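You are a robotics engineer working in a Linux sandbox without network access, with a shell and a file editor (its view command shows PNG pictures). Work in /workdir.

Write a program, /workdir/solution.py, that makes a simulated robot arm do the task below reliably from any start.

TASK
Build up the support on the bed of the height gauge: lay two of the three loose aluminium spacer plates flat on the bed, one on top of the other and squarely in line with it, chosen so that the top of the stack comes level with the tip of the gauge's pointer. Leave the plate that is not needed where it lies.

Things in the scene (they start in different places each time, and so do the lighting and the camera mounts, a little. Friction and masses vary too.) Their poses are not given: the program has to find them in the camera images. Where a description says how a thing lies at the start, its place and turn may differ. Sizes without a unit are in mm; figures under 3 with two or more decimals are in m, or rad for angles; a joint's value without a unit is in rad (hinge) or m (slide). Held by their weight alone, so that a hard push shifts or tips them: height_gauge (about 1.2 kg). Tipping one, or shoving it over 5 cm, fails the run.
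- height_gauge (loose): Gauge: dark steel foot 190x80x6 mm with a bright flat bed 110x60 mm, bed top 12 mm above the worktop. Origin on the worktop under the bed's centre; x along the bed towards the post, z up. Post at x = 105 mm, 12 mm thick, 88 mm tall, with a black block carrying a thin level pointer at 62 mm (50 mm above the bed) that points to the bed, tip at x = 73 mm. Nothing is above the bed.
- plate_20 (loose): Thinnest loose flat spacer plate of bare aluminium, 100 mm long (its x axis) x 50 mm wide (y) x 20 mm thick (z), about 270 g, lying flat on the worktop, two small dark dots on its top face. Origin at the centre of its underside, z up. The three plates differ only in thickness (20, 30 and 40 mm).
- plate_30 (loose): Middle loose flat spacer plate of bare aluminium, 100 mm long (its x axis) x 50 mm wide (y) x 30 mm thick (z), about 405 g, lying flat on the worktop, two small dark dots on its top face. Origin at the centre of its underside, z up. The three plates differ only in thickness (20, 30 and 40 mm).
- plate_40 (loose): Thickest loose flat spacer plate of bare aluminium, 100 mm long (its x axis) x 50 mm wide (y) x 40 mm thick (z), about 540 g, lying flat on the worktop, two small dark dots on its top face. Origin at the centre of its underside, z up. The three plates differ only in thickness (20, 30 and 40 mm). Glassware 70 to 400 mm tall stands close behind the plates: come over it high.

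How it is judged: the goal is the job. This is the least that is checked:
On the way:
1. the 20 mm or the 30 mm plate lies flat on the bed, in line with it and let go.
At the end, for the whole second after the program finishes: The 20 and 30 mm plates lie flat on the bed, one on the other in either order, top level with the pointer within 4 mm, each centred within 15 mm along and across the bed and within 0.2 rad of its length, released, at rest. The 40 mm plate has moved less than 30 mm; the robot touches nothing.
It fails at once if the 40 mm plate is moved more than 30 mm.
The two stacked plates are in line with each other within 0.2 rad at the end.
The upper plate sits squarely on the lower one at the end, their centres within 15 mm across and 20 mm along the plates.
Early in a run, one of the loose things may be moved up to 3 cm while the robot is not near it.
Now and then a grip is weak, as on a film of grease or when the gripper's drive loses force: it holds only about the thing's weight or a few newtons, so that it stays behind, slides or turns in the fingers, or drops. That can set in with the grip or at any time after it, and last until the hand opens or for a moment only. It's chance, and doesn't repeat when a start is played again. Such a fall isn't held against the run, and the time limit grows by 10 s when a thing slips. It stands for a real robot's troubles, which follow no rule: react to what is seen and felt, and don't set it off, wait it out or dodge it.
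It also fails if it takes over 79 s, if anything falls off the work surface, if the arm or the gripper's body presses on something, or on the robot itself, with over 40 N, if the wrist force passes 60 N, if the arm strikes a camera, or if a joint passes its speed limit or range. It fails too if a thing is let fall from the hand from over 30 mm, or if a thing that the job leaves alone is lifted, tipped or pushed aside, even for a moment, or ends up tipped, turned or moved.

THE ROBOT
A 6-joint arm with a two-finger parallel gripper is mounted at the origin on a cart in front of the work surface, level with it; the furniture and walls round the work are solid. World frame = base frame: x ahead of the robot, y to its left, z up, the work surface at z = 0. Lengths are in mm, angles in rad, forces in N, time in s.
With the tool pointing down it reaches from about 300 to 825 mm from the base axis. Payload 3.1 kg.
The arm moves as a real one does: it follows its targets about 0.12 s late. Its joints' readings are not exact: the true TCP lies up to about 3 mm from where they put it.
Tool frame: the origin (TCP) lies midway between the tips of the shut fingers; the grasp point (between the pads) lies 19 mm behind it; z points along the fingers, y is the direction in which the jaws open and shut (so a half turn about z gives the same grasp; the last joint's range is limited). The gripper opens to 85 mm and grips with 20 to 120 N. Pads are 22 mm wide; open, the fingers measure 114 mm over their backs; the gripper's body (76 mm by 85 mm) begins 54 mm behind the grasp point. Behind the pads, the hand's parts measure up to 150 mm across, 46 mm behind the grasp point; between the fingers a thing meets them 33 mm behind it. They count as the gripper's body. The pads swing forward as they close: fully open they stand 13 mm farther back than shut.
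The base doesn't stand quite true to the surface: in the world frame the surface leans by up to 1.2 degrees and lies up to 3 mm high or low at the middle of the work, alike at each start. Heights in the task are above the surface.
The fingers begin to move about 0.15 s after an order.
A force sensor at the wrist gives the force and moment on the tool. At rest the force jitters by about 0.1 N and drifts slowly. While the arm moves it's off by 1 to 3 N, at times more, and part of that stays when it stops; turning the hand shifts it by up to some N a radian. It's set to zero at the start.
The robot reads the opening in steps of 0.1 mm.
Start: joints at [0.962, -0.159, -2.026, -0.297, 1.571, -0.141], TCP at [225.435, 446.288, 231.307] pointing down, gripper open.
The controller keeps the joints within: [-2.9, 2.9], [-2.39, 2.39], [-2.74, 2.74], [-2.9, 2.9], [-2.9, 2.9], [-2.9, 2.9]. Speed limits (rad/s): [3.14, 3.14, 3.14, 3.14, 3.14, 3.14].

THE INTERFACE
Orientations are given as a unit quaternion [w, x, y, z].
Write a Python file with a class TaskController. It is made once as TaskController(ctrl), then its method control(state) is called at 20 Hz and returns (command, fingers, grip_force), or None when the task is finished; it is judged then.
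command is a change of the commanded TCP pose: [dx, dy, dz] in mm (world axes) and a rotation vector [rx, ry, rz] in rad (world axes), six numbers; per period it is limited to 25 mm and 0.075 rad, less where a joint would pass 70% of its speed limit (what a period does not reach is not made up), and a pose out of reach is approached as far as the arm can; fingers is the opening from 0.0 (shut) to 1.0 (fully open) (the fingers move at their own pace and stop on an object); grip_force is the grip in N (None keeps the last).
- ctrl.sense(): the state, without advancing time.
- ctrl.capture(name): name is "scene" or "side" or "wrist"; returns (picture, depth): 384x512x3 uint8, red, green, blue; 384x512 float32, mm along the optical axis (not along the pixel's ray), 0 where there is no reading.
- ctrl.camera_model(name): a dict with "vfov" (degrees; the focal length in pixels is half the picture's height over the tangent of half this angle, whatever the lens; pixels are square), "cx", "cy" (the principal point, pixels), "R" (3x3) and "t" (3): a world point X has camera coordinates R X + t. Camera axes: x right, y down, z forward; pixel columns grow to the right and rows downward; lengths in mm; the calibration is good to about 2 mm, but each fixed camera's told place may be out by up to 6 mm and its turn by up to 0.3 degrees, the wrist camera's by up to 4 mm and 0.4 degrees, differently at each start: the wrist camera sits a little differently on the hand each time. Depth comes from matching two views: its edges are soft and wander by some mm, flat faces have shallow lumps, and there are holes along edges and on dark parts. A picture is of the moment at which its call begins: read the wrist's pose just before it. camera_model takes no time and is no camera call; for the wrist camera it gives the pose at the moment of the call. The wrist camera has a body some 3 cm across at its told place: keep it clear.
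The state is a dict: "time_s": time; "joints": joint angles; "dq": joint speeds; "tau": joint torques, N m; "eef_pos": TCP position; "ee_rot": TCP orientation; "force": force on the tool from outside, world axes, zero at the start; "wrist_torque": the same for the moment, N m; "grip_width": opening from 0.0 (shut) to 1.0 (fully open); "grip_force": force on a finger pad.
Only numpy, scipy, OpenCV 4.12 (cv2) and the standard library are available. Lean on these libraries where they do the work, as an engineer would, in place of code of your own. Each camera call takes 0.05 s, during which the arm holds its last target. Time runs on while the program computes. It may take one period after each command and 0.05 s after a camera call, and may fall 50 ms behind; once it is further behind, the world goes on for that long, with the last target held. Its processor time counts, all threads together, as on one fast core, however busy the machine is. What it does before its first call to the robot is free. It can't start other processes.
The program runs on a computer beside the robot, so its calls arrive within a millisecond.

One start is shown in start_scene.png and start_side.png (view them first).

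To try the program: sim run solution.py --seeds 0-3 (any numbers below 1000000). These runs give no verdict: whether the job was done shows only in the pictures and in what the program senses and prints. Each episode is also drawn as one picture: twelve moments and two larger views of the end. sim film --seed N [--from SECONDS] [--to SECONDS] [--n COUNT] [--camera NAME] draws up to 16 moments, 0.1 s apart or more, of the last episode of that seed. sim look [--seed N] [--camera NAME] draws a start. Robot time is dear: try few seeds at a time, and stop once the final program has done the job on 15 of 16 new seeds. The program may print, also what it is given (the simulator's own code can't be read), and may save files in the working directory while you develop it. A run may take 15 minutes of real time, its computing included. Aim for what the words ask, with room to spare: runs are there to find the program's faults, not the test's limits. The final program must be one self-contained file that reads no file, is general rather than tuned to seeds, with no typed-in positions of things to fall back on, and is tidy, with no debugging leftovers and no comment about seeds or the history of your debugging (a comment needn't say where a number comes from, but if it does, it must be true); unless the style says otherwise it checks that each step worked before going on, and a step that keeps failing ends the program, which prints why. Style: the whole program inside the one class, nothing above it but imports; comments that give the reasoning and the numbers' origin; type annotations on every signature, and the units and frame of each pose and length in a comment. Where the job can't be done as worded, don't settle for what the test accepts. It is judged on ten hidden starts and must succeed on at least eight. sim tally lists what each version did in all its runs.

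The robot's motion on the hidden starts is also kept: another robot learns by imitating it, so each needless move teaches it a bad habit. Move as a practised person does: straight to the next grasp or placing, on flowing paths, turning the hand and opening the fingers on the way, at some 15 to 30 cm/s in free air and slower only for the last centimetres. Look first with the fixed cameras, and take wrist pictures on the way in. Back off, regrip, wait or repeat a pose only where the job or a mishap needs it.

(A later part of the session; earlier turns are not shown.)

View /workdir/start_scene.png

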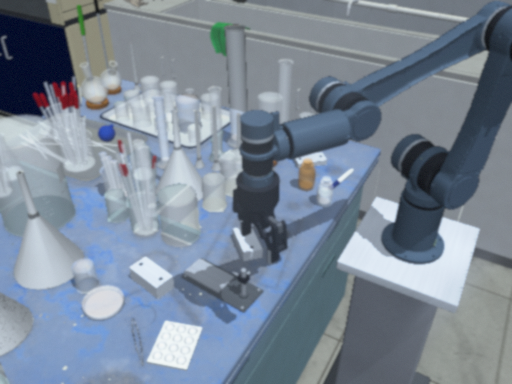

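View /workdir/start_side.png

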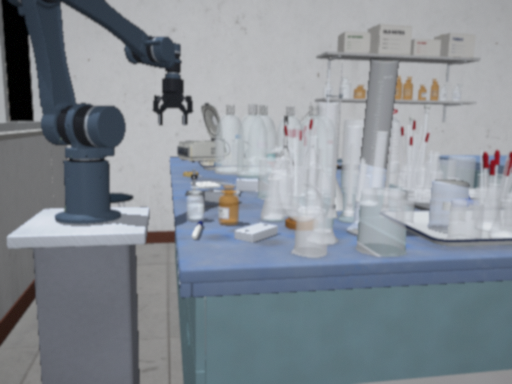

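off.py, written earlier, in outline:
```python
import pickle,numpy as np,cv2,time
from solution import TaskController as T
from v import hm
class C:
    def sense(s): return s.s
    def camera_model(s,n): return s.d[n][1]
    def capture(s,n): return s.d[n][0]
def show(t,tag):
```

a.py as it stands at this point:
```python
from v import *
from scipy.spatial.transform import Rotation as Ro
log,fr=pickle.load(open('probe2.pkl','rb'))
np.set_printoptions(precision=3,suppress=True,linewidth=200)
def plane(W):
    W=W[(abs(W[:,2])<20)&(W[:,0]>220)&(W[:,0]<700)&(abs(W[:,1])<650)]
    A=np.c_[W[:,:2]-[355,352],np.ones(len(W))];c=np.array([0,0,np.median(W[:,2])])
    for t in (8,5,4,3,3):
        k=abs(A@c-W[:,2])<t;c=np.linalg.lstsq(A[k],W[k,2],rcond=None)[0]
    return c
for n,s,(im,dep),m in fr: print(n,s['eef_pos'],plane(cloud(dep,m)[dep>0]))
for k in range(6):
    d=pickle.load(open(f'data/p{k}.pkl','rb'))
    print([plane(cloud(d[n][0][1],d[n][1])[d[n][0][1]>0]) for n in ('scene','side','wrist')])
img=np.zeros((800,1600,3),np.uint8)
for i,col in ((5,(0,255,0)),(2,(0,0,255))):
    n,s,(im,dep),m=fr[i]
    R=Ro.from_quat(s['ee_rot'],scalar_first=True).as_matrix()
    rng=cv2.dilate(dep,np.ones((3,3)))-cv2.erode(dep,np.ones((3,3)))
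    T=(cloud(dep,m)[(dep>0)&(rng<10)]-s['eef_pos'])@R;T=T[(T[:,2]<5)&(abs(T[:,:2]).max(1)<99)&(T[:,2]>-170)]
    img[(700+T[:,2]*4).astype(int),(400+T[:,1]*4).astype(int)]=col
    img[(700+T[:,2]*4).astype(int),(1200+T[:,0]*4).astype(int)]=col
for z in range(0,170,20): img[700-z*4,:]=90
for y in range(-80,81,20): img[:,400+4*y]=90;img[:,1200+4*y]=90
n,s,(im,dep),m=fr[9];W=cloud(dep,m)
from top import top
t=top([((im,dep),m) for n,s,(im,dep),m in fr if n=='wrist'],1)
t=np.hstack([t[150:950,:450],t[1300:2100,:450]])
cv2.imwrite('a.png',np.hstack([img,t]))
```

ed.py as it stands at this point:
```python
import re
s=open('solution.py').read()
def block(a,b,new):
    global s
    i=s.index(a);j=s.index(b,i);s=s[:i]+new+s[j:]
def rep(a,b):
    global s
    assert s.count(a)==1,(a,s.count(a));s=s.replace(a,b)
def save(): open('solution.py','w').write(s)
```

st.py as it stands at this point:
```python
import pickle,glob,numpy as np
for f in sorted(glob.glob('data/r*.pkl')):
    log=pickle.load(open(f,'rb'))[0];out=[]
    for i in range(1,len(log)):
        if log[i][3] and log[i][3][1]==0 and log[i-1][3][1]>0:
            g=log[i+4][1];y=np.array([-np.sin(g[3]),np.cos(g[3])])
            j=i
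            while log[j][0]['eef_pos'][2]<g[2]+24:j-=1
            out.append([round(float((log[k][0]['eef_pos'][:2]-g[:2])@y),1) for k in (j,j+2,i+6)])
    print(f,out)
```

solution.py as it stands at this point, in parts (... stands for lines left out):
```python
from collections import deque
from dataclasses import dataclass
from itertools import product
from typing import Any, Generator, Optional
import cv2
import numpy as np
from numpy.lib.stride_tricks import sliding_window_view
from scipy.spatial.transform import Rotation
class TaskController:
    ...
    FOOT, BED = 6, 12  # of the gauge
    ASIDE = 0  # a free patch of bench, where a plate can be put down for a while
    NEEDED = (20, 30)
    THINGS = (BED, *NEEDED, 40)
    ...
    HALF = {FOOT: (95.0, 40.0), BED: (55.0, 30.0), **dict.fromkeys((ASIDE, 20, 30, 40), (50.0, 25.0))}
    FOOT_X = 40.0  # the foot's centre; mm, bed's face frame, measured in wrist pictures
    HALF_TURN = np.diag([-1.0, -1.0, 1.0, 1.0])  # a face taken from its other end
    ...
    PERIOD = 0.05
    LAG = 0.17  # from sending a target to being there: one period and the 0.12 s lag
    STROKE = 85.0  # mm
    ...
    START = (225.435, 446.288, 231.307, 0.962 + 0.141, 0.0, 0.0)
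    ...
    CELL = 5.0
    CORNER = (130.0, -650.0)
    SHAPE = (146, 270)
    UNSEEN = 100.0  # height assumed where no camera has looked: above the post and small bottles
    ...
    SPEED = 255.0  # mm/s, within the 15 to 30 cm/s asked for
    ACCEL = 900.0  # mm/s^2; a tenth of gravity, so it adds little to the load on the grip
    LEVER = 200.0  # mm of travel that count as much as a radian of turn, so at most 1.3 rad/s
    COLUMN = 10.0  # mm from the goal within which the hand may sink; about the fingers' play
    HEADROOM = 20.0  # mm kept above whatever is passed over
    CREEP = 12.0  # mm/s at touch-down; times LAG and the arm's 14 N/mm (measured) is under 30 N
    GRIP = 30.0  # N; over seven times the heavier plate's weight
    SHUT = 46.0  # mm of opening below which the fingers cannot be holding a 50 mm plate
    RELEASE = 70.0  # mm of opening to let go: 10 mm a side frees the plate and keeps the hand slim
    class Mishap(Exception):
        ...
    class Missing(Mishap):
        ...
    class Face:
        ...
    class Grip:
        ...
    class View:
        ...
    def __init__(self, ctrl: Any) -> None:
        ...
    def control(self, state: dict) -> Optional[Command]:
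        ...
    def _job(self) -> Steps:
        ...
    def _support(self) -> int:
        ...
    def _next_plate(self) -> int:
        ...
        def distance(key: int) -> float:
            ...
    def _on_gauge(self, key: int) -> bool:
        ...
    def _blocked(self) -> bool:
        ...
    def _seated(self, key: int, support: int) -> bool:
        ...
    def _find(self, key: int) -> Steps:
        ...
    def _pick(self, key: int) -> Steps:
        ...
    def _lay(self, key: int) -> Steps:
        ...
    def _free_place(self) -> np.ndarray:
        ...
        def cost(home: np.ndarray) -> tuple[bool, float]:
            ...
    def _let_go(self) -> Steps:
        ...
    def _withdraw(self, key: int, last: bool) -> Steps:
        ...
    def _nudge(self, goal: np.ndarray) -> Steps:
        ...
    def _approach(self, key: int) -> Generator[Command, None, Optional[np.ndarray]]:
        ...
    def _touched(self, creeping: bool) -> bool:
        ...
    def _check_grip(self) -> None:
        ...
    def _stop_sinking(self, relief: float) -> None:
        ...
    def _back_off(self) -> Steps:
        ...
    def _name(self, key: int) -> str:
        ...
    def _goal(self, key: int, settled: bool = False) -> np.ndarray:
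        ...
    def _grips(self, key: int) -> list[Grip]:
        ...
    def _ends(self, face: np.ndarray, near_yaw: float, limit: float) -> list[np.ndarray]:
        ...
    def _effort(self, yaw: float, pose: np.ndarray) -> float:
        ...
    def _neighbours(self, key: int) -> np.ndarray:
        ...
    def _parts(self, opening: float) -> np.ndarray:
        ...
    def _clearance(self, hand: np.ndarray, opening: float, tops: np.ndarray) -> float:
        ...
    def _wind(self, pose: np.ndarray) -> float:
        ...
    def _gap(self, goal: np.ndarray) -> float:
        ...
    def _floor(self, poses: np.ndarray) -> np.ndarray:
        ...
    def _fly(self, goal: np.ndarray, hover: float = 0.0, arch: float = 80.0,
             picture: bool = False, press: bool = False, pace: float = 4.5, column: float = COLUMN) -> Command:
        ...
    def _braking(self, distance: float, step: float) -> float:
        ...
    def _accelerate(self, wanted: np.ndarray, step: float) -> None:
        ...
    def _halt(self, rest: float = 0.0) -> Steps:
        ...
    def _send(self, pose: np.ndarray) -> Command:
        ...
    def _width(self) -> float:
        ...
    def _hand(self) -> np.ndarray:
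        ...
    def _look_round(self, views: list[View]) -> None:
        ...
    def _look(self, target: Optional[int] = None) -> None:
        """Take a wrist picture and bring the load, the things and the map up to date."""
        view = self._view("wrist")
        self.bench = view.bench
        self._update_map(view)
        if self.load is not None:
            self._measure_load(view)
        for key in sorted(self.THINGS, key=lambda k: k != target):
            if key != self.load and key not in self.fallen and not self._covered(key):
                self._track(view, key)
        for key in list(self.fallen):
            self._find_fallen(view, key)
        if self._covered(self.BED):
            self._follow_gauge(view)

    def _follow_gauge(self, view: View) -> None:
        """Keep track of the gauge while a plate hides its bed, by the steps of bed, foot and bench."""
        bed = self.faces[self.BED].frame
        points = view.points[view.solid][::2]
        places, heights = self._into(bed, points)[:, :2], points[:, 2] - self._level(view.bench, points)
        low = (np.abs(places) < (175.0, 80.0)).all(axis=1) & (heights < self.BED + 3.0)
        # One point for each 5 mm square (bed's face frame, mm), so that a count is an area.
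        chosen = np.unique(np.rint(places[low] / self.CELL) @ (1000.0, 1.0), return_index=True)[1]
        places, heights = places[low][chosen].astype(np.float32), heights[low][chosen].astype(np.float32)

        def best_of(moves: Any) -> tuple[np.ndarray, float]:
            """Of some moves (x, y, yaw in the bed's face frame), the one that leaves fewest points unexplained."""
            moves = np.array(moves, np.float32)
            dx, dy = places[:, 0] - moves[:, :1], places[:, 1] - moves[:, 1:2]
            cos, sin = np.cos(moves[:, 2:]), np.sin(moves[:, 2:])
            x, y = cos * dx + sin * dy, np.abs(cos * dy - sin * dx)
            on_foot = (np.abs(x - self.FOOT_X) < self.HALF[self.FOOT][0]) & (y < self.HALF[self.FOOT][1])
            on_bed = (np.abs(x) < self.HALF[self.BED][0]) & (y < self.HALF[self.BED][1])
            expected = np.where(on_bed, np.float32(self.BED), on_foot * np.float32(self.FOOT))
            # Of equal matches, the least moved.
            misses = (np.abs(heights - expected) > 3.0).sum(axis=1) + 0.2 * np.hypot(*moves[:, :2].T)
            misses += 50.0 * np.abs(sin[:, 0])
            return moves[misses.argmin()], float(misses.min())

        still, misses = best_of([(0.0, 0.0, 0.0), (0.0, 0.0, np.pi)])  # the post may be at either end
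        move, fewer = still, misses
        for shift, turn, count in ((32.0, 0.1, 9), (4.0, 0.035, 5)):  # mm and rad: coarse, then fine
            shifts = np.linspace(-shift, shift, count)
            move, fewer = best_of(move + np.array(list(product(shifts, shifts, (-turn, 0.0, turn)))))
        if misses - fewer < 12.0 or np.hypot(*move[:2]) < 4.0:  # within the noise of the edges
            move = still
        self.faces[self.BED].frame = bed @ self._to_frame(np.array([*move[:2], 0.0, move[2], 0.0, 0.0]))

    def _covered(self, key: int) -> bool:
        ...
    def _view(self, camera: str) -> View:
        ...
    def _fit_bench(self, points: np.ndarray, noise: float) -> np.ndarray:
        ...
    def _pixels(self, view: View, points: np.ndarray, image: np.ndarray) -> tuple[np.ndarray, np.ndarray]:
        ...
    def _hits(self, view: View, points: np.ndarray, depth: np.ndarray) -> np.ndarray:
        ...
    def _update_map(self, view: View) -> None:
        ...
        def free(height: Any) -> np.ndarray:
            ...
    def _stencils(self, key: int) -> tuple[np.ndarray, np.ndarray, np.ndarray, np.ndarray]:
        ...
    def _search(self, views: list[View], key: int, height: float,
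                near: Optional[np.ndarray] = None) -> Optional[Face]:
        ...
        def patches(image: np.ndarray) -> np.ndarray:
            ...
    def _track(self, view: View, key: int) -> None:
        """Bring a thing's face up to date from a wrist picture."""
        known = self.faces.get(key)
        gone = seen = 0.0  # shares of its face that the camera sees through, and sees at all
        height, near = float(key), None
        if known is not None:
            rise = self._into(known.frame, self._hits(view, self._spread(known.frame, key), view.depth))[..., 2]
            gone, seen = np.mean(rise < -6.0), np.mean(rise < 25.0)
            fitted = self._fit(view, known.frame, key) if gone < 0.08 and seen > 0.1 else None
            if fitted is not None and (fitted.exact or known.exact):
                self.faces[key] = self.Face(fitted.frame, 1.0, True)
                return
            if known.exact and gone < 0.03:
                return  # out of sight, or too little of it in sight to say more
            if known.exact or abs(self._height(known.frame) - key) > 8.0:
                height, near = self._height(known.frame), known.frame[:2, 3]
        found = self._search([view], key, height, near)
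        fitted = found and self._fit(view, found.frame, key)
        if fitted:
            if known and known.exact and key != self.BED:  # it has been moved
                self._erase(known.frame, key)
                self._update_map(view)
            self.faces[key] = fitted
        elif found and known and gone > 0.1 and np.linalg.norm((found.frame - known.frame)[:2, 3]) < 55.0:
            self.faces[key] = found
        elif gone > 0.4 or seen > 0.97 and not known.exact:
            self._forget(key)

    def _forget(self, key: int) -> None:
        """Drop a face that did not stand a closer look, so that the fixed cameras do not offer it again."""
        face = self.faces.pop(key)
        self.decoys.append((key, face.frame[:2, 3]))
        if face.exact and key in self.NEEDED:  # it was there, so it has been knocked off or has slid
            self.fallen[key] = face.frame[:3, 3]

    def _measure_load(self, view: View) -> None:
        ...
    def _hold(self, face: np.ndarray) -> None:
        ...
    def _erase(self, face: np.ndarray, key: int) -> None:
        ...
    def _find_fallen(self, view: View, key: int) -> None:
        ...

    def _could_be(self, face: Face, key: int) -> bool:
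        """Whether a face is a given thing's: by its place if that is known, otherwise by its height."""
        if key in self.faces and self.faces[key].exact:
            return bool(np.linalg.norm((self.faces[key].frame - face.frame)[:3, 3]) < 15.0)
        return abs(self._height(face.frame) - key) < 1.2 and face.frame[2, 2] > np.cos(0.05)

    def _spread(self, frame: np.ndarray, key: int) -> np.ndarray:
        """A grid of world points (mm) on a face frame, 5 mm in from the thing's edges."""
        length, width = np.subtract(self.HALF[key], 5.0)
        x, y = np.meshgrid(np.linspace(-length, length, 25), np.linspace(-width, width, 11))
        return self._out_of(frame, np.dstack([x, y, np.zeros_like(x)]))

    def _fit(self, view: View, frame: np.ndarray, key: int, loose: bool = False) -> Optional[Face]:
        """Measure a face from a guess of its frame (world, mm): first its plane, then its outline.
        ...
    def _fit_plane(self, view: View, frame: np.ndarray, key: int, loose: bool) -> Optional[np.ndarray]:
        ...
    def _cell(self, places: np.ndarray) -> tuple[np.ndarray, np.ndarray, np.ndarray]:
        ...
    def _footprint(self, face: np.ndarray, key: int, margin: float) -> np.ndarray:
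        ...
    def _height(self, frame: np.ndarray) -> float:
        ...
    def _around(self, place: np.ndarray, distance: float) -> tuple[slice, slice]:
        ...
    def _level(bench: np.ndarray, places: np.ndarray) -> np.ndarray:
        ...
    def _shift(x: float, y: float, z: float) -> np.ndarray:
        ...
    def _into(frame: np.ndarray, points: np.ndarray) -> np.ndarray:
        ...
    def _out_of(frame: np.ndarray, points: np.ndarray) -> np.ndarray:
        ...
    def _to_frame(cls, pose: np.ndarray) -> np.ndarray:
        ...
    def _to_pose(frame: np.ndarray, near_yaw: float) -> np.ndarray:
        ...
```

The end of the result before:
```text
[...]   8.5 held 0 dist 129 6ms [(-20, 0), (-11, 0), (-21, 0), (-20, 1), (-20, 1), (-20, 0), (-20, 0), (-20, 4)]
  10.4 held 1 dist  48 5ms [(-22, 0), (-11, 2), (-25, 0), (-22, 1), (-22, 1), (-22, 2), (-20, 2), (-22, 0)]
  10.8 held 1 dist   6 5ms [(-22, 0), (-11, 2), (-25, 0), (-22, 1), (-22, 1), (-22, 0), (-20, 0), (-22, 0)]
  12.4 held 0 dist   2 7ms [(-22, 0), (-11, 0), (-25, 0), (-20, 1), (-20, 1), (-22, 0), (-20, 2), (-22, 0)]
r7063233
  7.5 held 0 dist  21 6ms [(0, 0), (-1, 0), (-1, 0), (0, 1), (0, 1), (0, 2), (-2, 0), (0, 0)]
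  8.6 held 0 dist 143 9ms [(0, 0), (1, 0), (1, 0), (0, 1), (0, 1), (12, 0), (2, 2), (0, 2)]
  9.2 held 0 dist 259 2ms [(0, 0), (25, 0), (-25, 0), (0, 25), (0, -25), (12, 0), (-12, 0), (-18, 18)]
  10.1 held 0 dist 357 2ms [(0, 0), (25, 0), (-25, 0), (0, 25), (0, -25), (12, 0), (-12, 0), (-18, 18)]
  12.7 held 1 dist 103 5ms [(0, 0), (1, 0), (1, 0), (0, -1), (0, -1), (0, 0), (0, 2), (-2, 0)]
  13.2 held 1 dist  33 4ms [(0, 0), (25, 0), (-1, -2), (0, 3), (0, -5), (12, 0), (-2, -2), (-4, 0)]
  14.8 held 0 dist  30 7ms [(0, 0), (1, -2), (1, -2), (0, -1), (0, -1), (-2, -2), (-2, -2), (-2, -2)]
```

```bash
cd /workdir; sim film --seed 114 --from 1 --to 7 --n 16 --camera scene; cp $(ls -t pics/part* | head -1) b.png; cat > a.py <<'E'
from off import *
log,fr,ev,H=pickle.load(open('data/r2681837.pkl','rb'));c=C();c.s=log[0][0];t=T(c);o=[]
for n,s,im,m in fr:
    c.s=s;c.d={n:(im,m)};t.state=s
    if n!='wrist': continue
    v=t._view(n);t.bench=v.bench;t._update_map(v)
    if s['time_s']<1: t._track(v,12)
    I=im[0][...,::-1].copy();b=t.faces[12].frame
    for F,(a,w) in ((b,(55,30)),(b@t._shift(40,0,-6),(95,40))):
        P=t._out_of(F,np.array([[a,w,0],[a,-w,0],[-a,-w,0],[-a,w,0]]));U=np.c_[P,np.ones(4)]@v.lens.T
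        cv2.polylines(I,[(U[:,:2]/U[:,2:]).astype(np.int32)],True,(0,0,255))
    cv2.putText(I,'%.2f'%s['time_s'],(5,25),0,.8,(0,255,255),2);o.append(I)
o=o[1:9]
cv2.imwrite('a.png',np.vstack([np.hstack(o[i:i+4]) for i in (0,4)]))
E
python3 a.py
```

View /workdir/a.png

View /workdir/b.png

```text
picture: /workdir/pics/part_7_114.png
```

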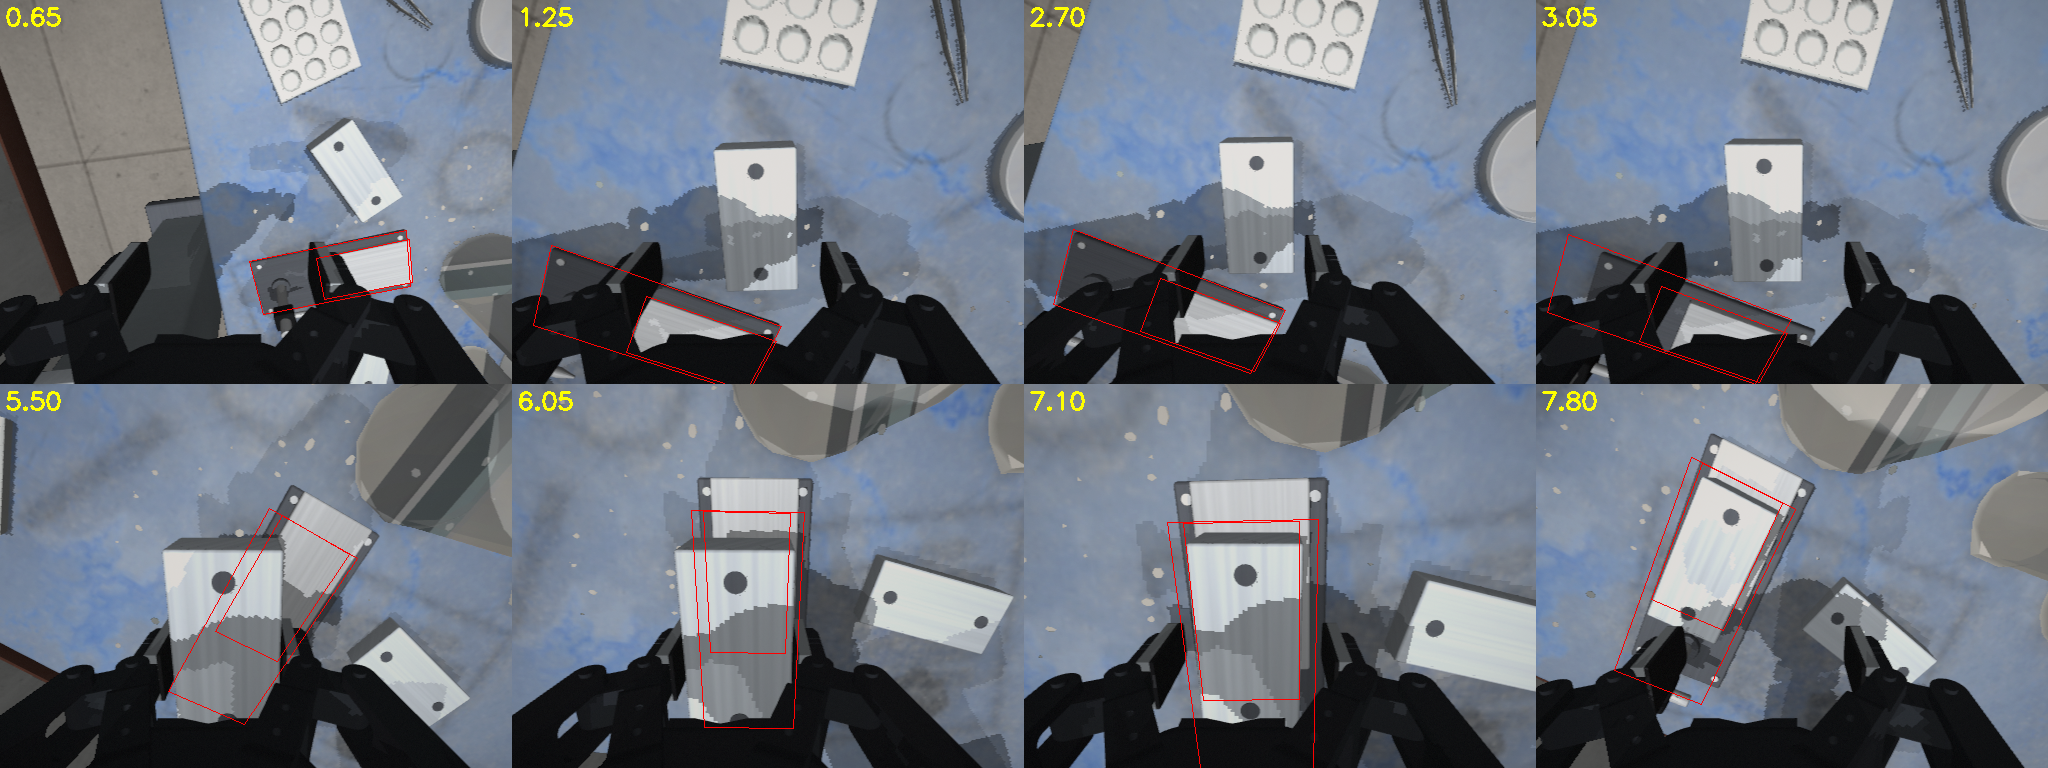

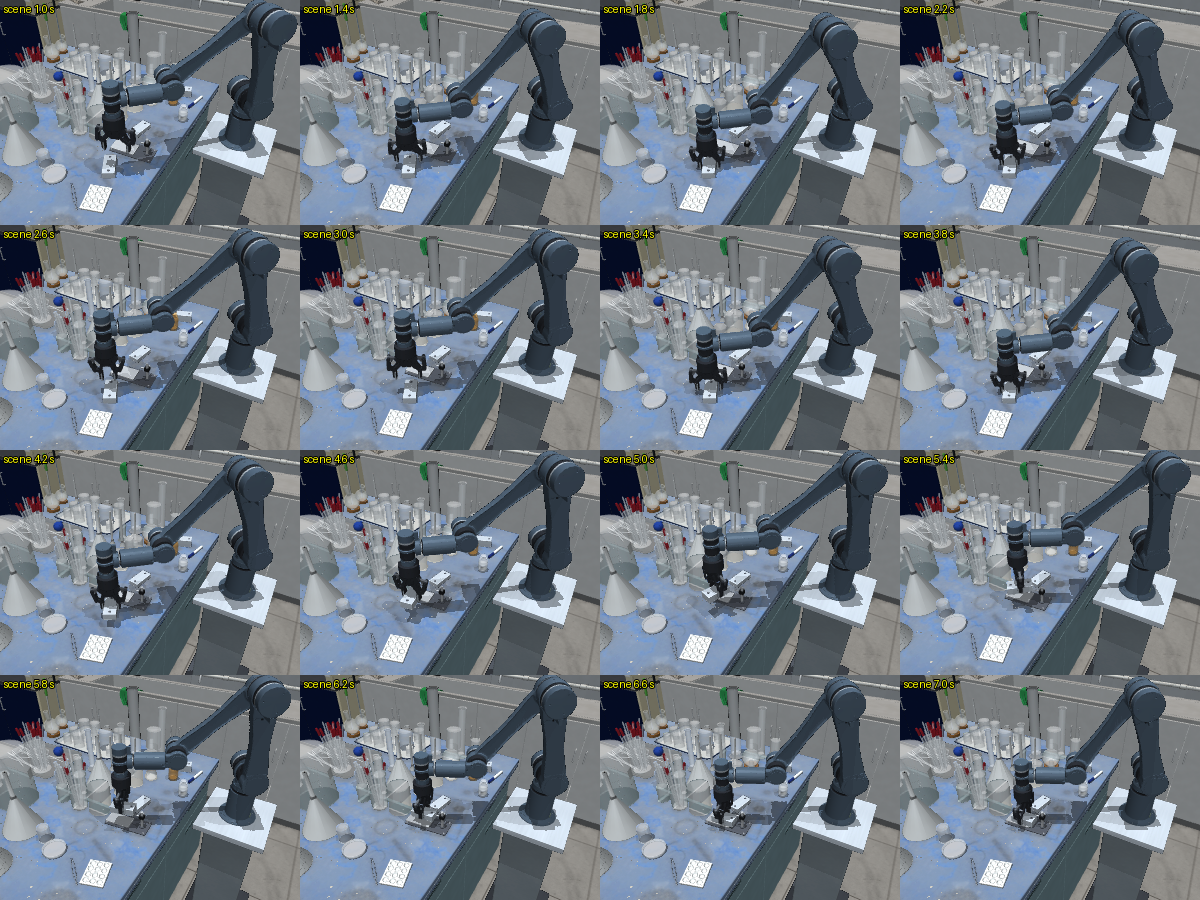

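```bash
cd /workdir; cat > e14.py <<'E'
import ed
from ed import block,rep
rep('''        if self._covered(self.BED):
            self._follow_gauge(view)
''','')
rep('''            self._measure_load(view)
        for key in sorted''','''            self._measure_load(view)
        if self.BED in self.faces and self.faces[self.BED].exact:
            self._follow_gauge(view)
        for key in sorted''')
rep('"""Keep track of the gauge while a plate hides its bed, by the steps of bed, foot and bench."""','"""Keep track of the gauge, even while a plate hides its bed, by the steps of bed, foot and bench."""')
block("        still, misses = best_of(","        self.faces[self.BED].frame = bed @",'''        # Coarse, over the 30 mm that a thing may be moved and with the post at either end; then fine.
        coarse, fine = np.linspace(-32.0, 32.0, 9), np.linspace(-4.0, 4.0, 5)
        move = best_of(list(product(coarse, coarse, (-0.1, 0.0, 0.1, np.pi))))[0]
        move, misses = best_of(move + np.array(list(product(fine, fine, (-0.035, 0.0, 0.035)))))
        slight = np.hypot(*move[:2]) < 4.0 and abs(move[2]) < 0.05
        if slight or best_of([(0.0, 0.0, 0.0)])[1] - misses < 12.0:  # within the noise of the edges
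            return
''')
rep('''            misses = (np.abs(heights - expected) > 3.0).sum(axis=1) + 0.2 * np.hypot(*moves[:, :2].T)
            misses += 50.0 * np.abs(sin[:, 0])
''','''            misses = (np.abs(heights - expected) > 3.0).sum(axis=1)
            misses = misses + 0.2 * np.hypot(*moves[:, :2].T) + np.minimum(50.0 * np.abs(moves[:, 2]), 30.0)
''')
block("            fitted = self._fit(view, known.frame, key) if gone","            if fitted is not None and (fitted.exact or known.exact)",'''            # The side that a moved thing has left may be hidden, so its other side is watched too.
            doubt = max(gone, self._overhang(view, known.frame, key))
            fitted = self._fit(view, known.frame, key) if doubt < 0.08 and seen > 0.1 else None
''')
rep("if known.exact and gone < 0.03:","if known.exact and doubt < 0.03:")
rep('''    def _forget(''','''    def _overhang(self, view: View, face: np.ndarray, key: int) -> float:
        """Share of a line 10 mm outside a face frame's outline (world, mm) on which the face is seen to go on."""
        grid = self._spread(face, key, 10.0)
        line = np.vstack([grid[0], grid[-1], grid[:, 0], grid[:, -1]])
        return float(np.mean(np.abs(self._into(face, self._hits(view, line, view.outside))[:, 2]) < 2.0))

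    def _forget(''')
rep('''    def _spread(self, frame: np.ndarray, key: int) -> np.ndarray:
        """A grid of world points (mm) on a face frame, 5 mm in from the thing's edges."""
        length, width = np.subtract(self.HALF[key], 5.0)''','''    def _spread(self, frame: np.ndarray, key: int, margin: float = -5.0) -> np.ndarray:
        """A grid of world points (mm) on a face frame, reaching `margin` mm beyond the thing's edges."""
        length, width = np.add(self.HALF[key], margin)''')
ed.save()
E
python3 e14.py; cat > ft2.py <<'E'
# replay all logs through _look; print bed and, for the lower plate under a load, recovery from a false prior
from off import *
import glob,copy
for f in sorted(glob.glob('data/r*.pkl')):
    log,fr,ev,H=pickle.load(open(f,'rb'));c=C();c.s=log[0][0];t=T(c)
    tg=[e.split('look(')[1].split(')')[0] for e in ev if 'look(' in e];first=[int(x) for x in tg if x in('20','30')][0];beds=[];rec=[];ms=0
    if 'None' in tg[1:]and f[5:-4] not in('r2681837','r2458582'): continue
    for n,s,im,m in fr:
        c.s=s;c.d={n:(im,m)};t.state=s
        if n!='wrist':
            if s['time_s']<.3:t._update_map(t._view(n))
            continue
        k=tg.pop(0);k=None if k=='None' else int(k)
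        held=abs(s['grip_width']*85-49)<2
        if held and t.load is None:
            t.load=first if not t.stack else 50-first;t.held=t._shift(0,0,t.load-5);t.faces.pop(t.load,0)
        if not held and t.load: t.faces[t.load]=t.Face(t._hand()@t.held,0);t.stack.append(t.load);t.load=None
        if held and k in t.faces and t.faces[k].exact and k:
            r=[]
            for d in((24,0),(-24,0),(0,24),(0,-24)):
                u=copy.copy(t);u.faces=copy.deepcopy(t.faces);u.things=t.things.copy();u.hidden=t.hidden.copy();u.fallen={};u.decoys=[]
                b=u.faces[k].frame.copy();u.faces[k].frame=b@t._shift(*d,0);u._look(k)
                r.append(int(np.hypot(*(np.linalg.inv(b)@u.faces[k].frame)[:2,3])) if k in u.faces else 'X')
            rec.append((k,r))
        t0=time.process_time();t._look(k);ms=max(ms,(time.process_time()-t0)*(s['time_s']>.3))
        if 12 in t.faces: beds.append(t.faces[12].frame[:2,3].copy())
    print(f[5:-4],'%.0fms'%(ms*1e3),'bed steps',np.round(np.linalg.norm(np.diff(beds,axis=0),axis=1)).astype(int),'ok',t._seated(t.stack[0],12),t._seated(t.stack[1],t.stack[0]),rec)
E
OMP_NUM_THREADS=1 python3 ft2.py
```

```text
r1207063 42ms bed steps [0 4 4 0 0 0 0 0 0 0 0] ok True False [(12, [4, 4, 4, 4]), (12, [0, 0, 0, 0]), (30, [0, 0, 0, 0]), (30, [23, 24, 24, 24])]
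r2428344 44ms bed steps [2 0 0 5 3 0 0 0 0 0 0 0 0] ok True False [(12, [4, 4, 4, 4]), (12, [4, 2, 2, 2]), (20, [1, 1, 1, 1]), (20, [24, 24, 24, 24])]
r2458582 31ms bed steps [1 0 0 0 0 3 1 0 0 0 0 0 0 0 0 0 0 0] ok True False [(12, [24, 6, 6, 4]), (12, [3, 2, 2, 2]), (12, [0, 0, 0, 0]), (20, [24, 24, 24, 24]), (20, [0, 0, 0, 0]), (20, [0, 0, 0, 0]), (20, [24, 24, 24, 23])]
r2681837 35ms bed steps [ 0  2  0 26  2  1  0  0  0  0  0  0  0] ok False False [(12, [2, 1, 2, 2]), (12, [0, 0, 0, 0]), (30, [0, 0, 0, 0]), (30, [24, 24, 24, 24])]
r2900444 38ms bed steps [1 2 1 2 0 0 0 0 0 0 0 0 0] ok True False [(12, [1, 1, 1, 1]), (12, [0, 0, 0, 0]), (20, [0, 0, 0, 0]), (20, [24, 23, 24, 23])]
r3578706 45ms bed steps [3 4 1 1 2 0 6 0 4 4 0 0] ok True False [(12, [1, 1, 1, 1]), (12, [1, 1, 1, 1]), (20, [2, 2, 2, 2]), (20, [23, 24, 24, 23])]
r3780323 38ms bed steps [ 1 28  0  1  1  0  0  0  0  0  0  0] ok True False [(12, [0, 0, 0, 0]), (12, [1, 1, 1, 1]), (20, [4, 3, 4, 3]), (20, [24, 23, 24, 24])]
r4568182 68ms bed steps [ 0 24  1  0  0  0  0  0  0  0  0] ok True False [(12, [1, 0, 0, 1]), (12, [0, 0, 0, 0]), (20, [1, 1, 1, 1]), (20, [23, 24, 24, 23])]
r6312322 34ms bed steps [1 2 0 1 1 0 0 0 0 0 0 0 0 0 0] ok True False [(12, [1, 1, 1, 1]), (12, [0, 0, 0, 0]), (20, [0, 0, 0, 0]), (20, [24, 24, 24, 24])]
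r633807 39ms bed steps [0 0 6 3 0 0 0 0 0 0 0 0] ok True False [(12, [5, 5, 5, 5]), (12, [3, 2, 2, 2]), (20, [0, 0, 0, 0]), (20, [24, 24, 23, 24])]
r7063233 37ms bed steps [2 2 0 1 0 0 0 0 0 0 0 0] ok True False [(12, [0, 0, 0, 0]), (12, [0, 0, 0, 0]), (20, [2, 2, 2, 2]), (20, [23, 24, 24, 24])]
r7308791 29ms bed steps [2 3 1 2 1 0 0 0 0 0 0 0] ok True False [(12, [2, 2, 2, 2]), (12, [1, 1, 1, 1]), (20, [24, 24, 23, 24])]
r8285842 33ms bed steps [1 1 1 0 1 0 0 0 0 0 0 0] ok True False [(12, [0, 0, 0, 0]), (12, [0, 0, 0, 0]), (20, [3, 3, 3, 3]), (20, [23, 24, 24, 24])]
r8355604 34ms bed steps [2 2 0 1 1 0 0 0 0 0 0 0] ok True False [(12, [0, 0, 0, 0]), (12, [0, 0, 0, 0]), (20, [0, 0, 0, 0]), (20, [24, 24, 24, 23])]
r9188061 43ms bed steps [0 0 0 5 0 0 0 4 0 0 0 0 4] ok False False [(12, [0, 0, 0, 0]), (12, [0, 0, 1, 2])]
```

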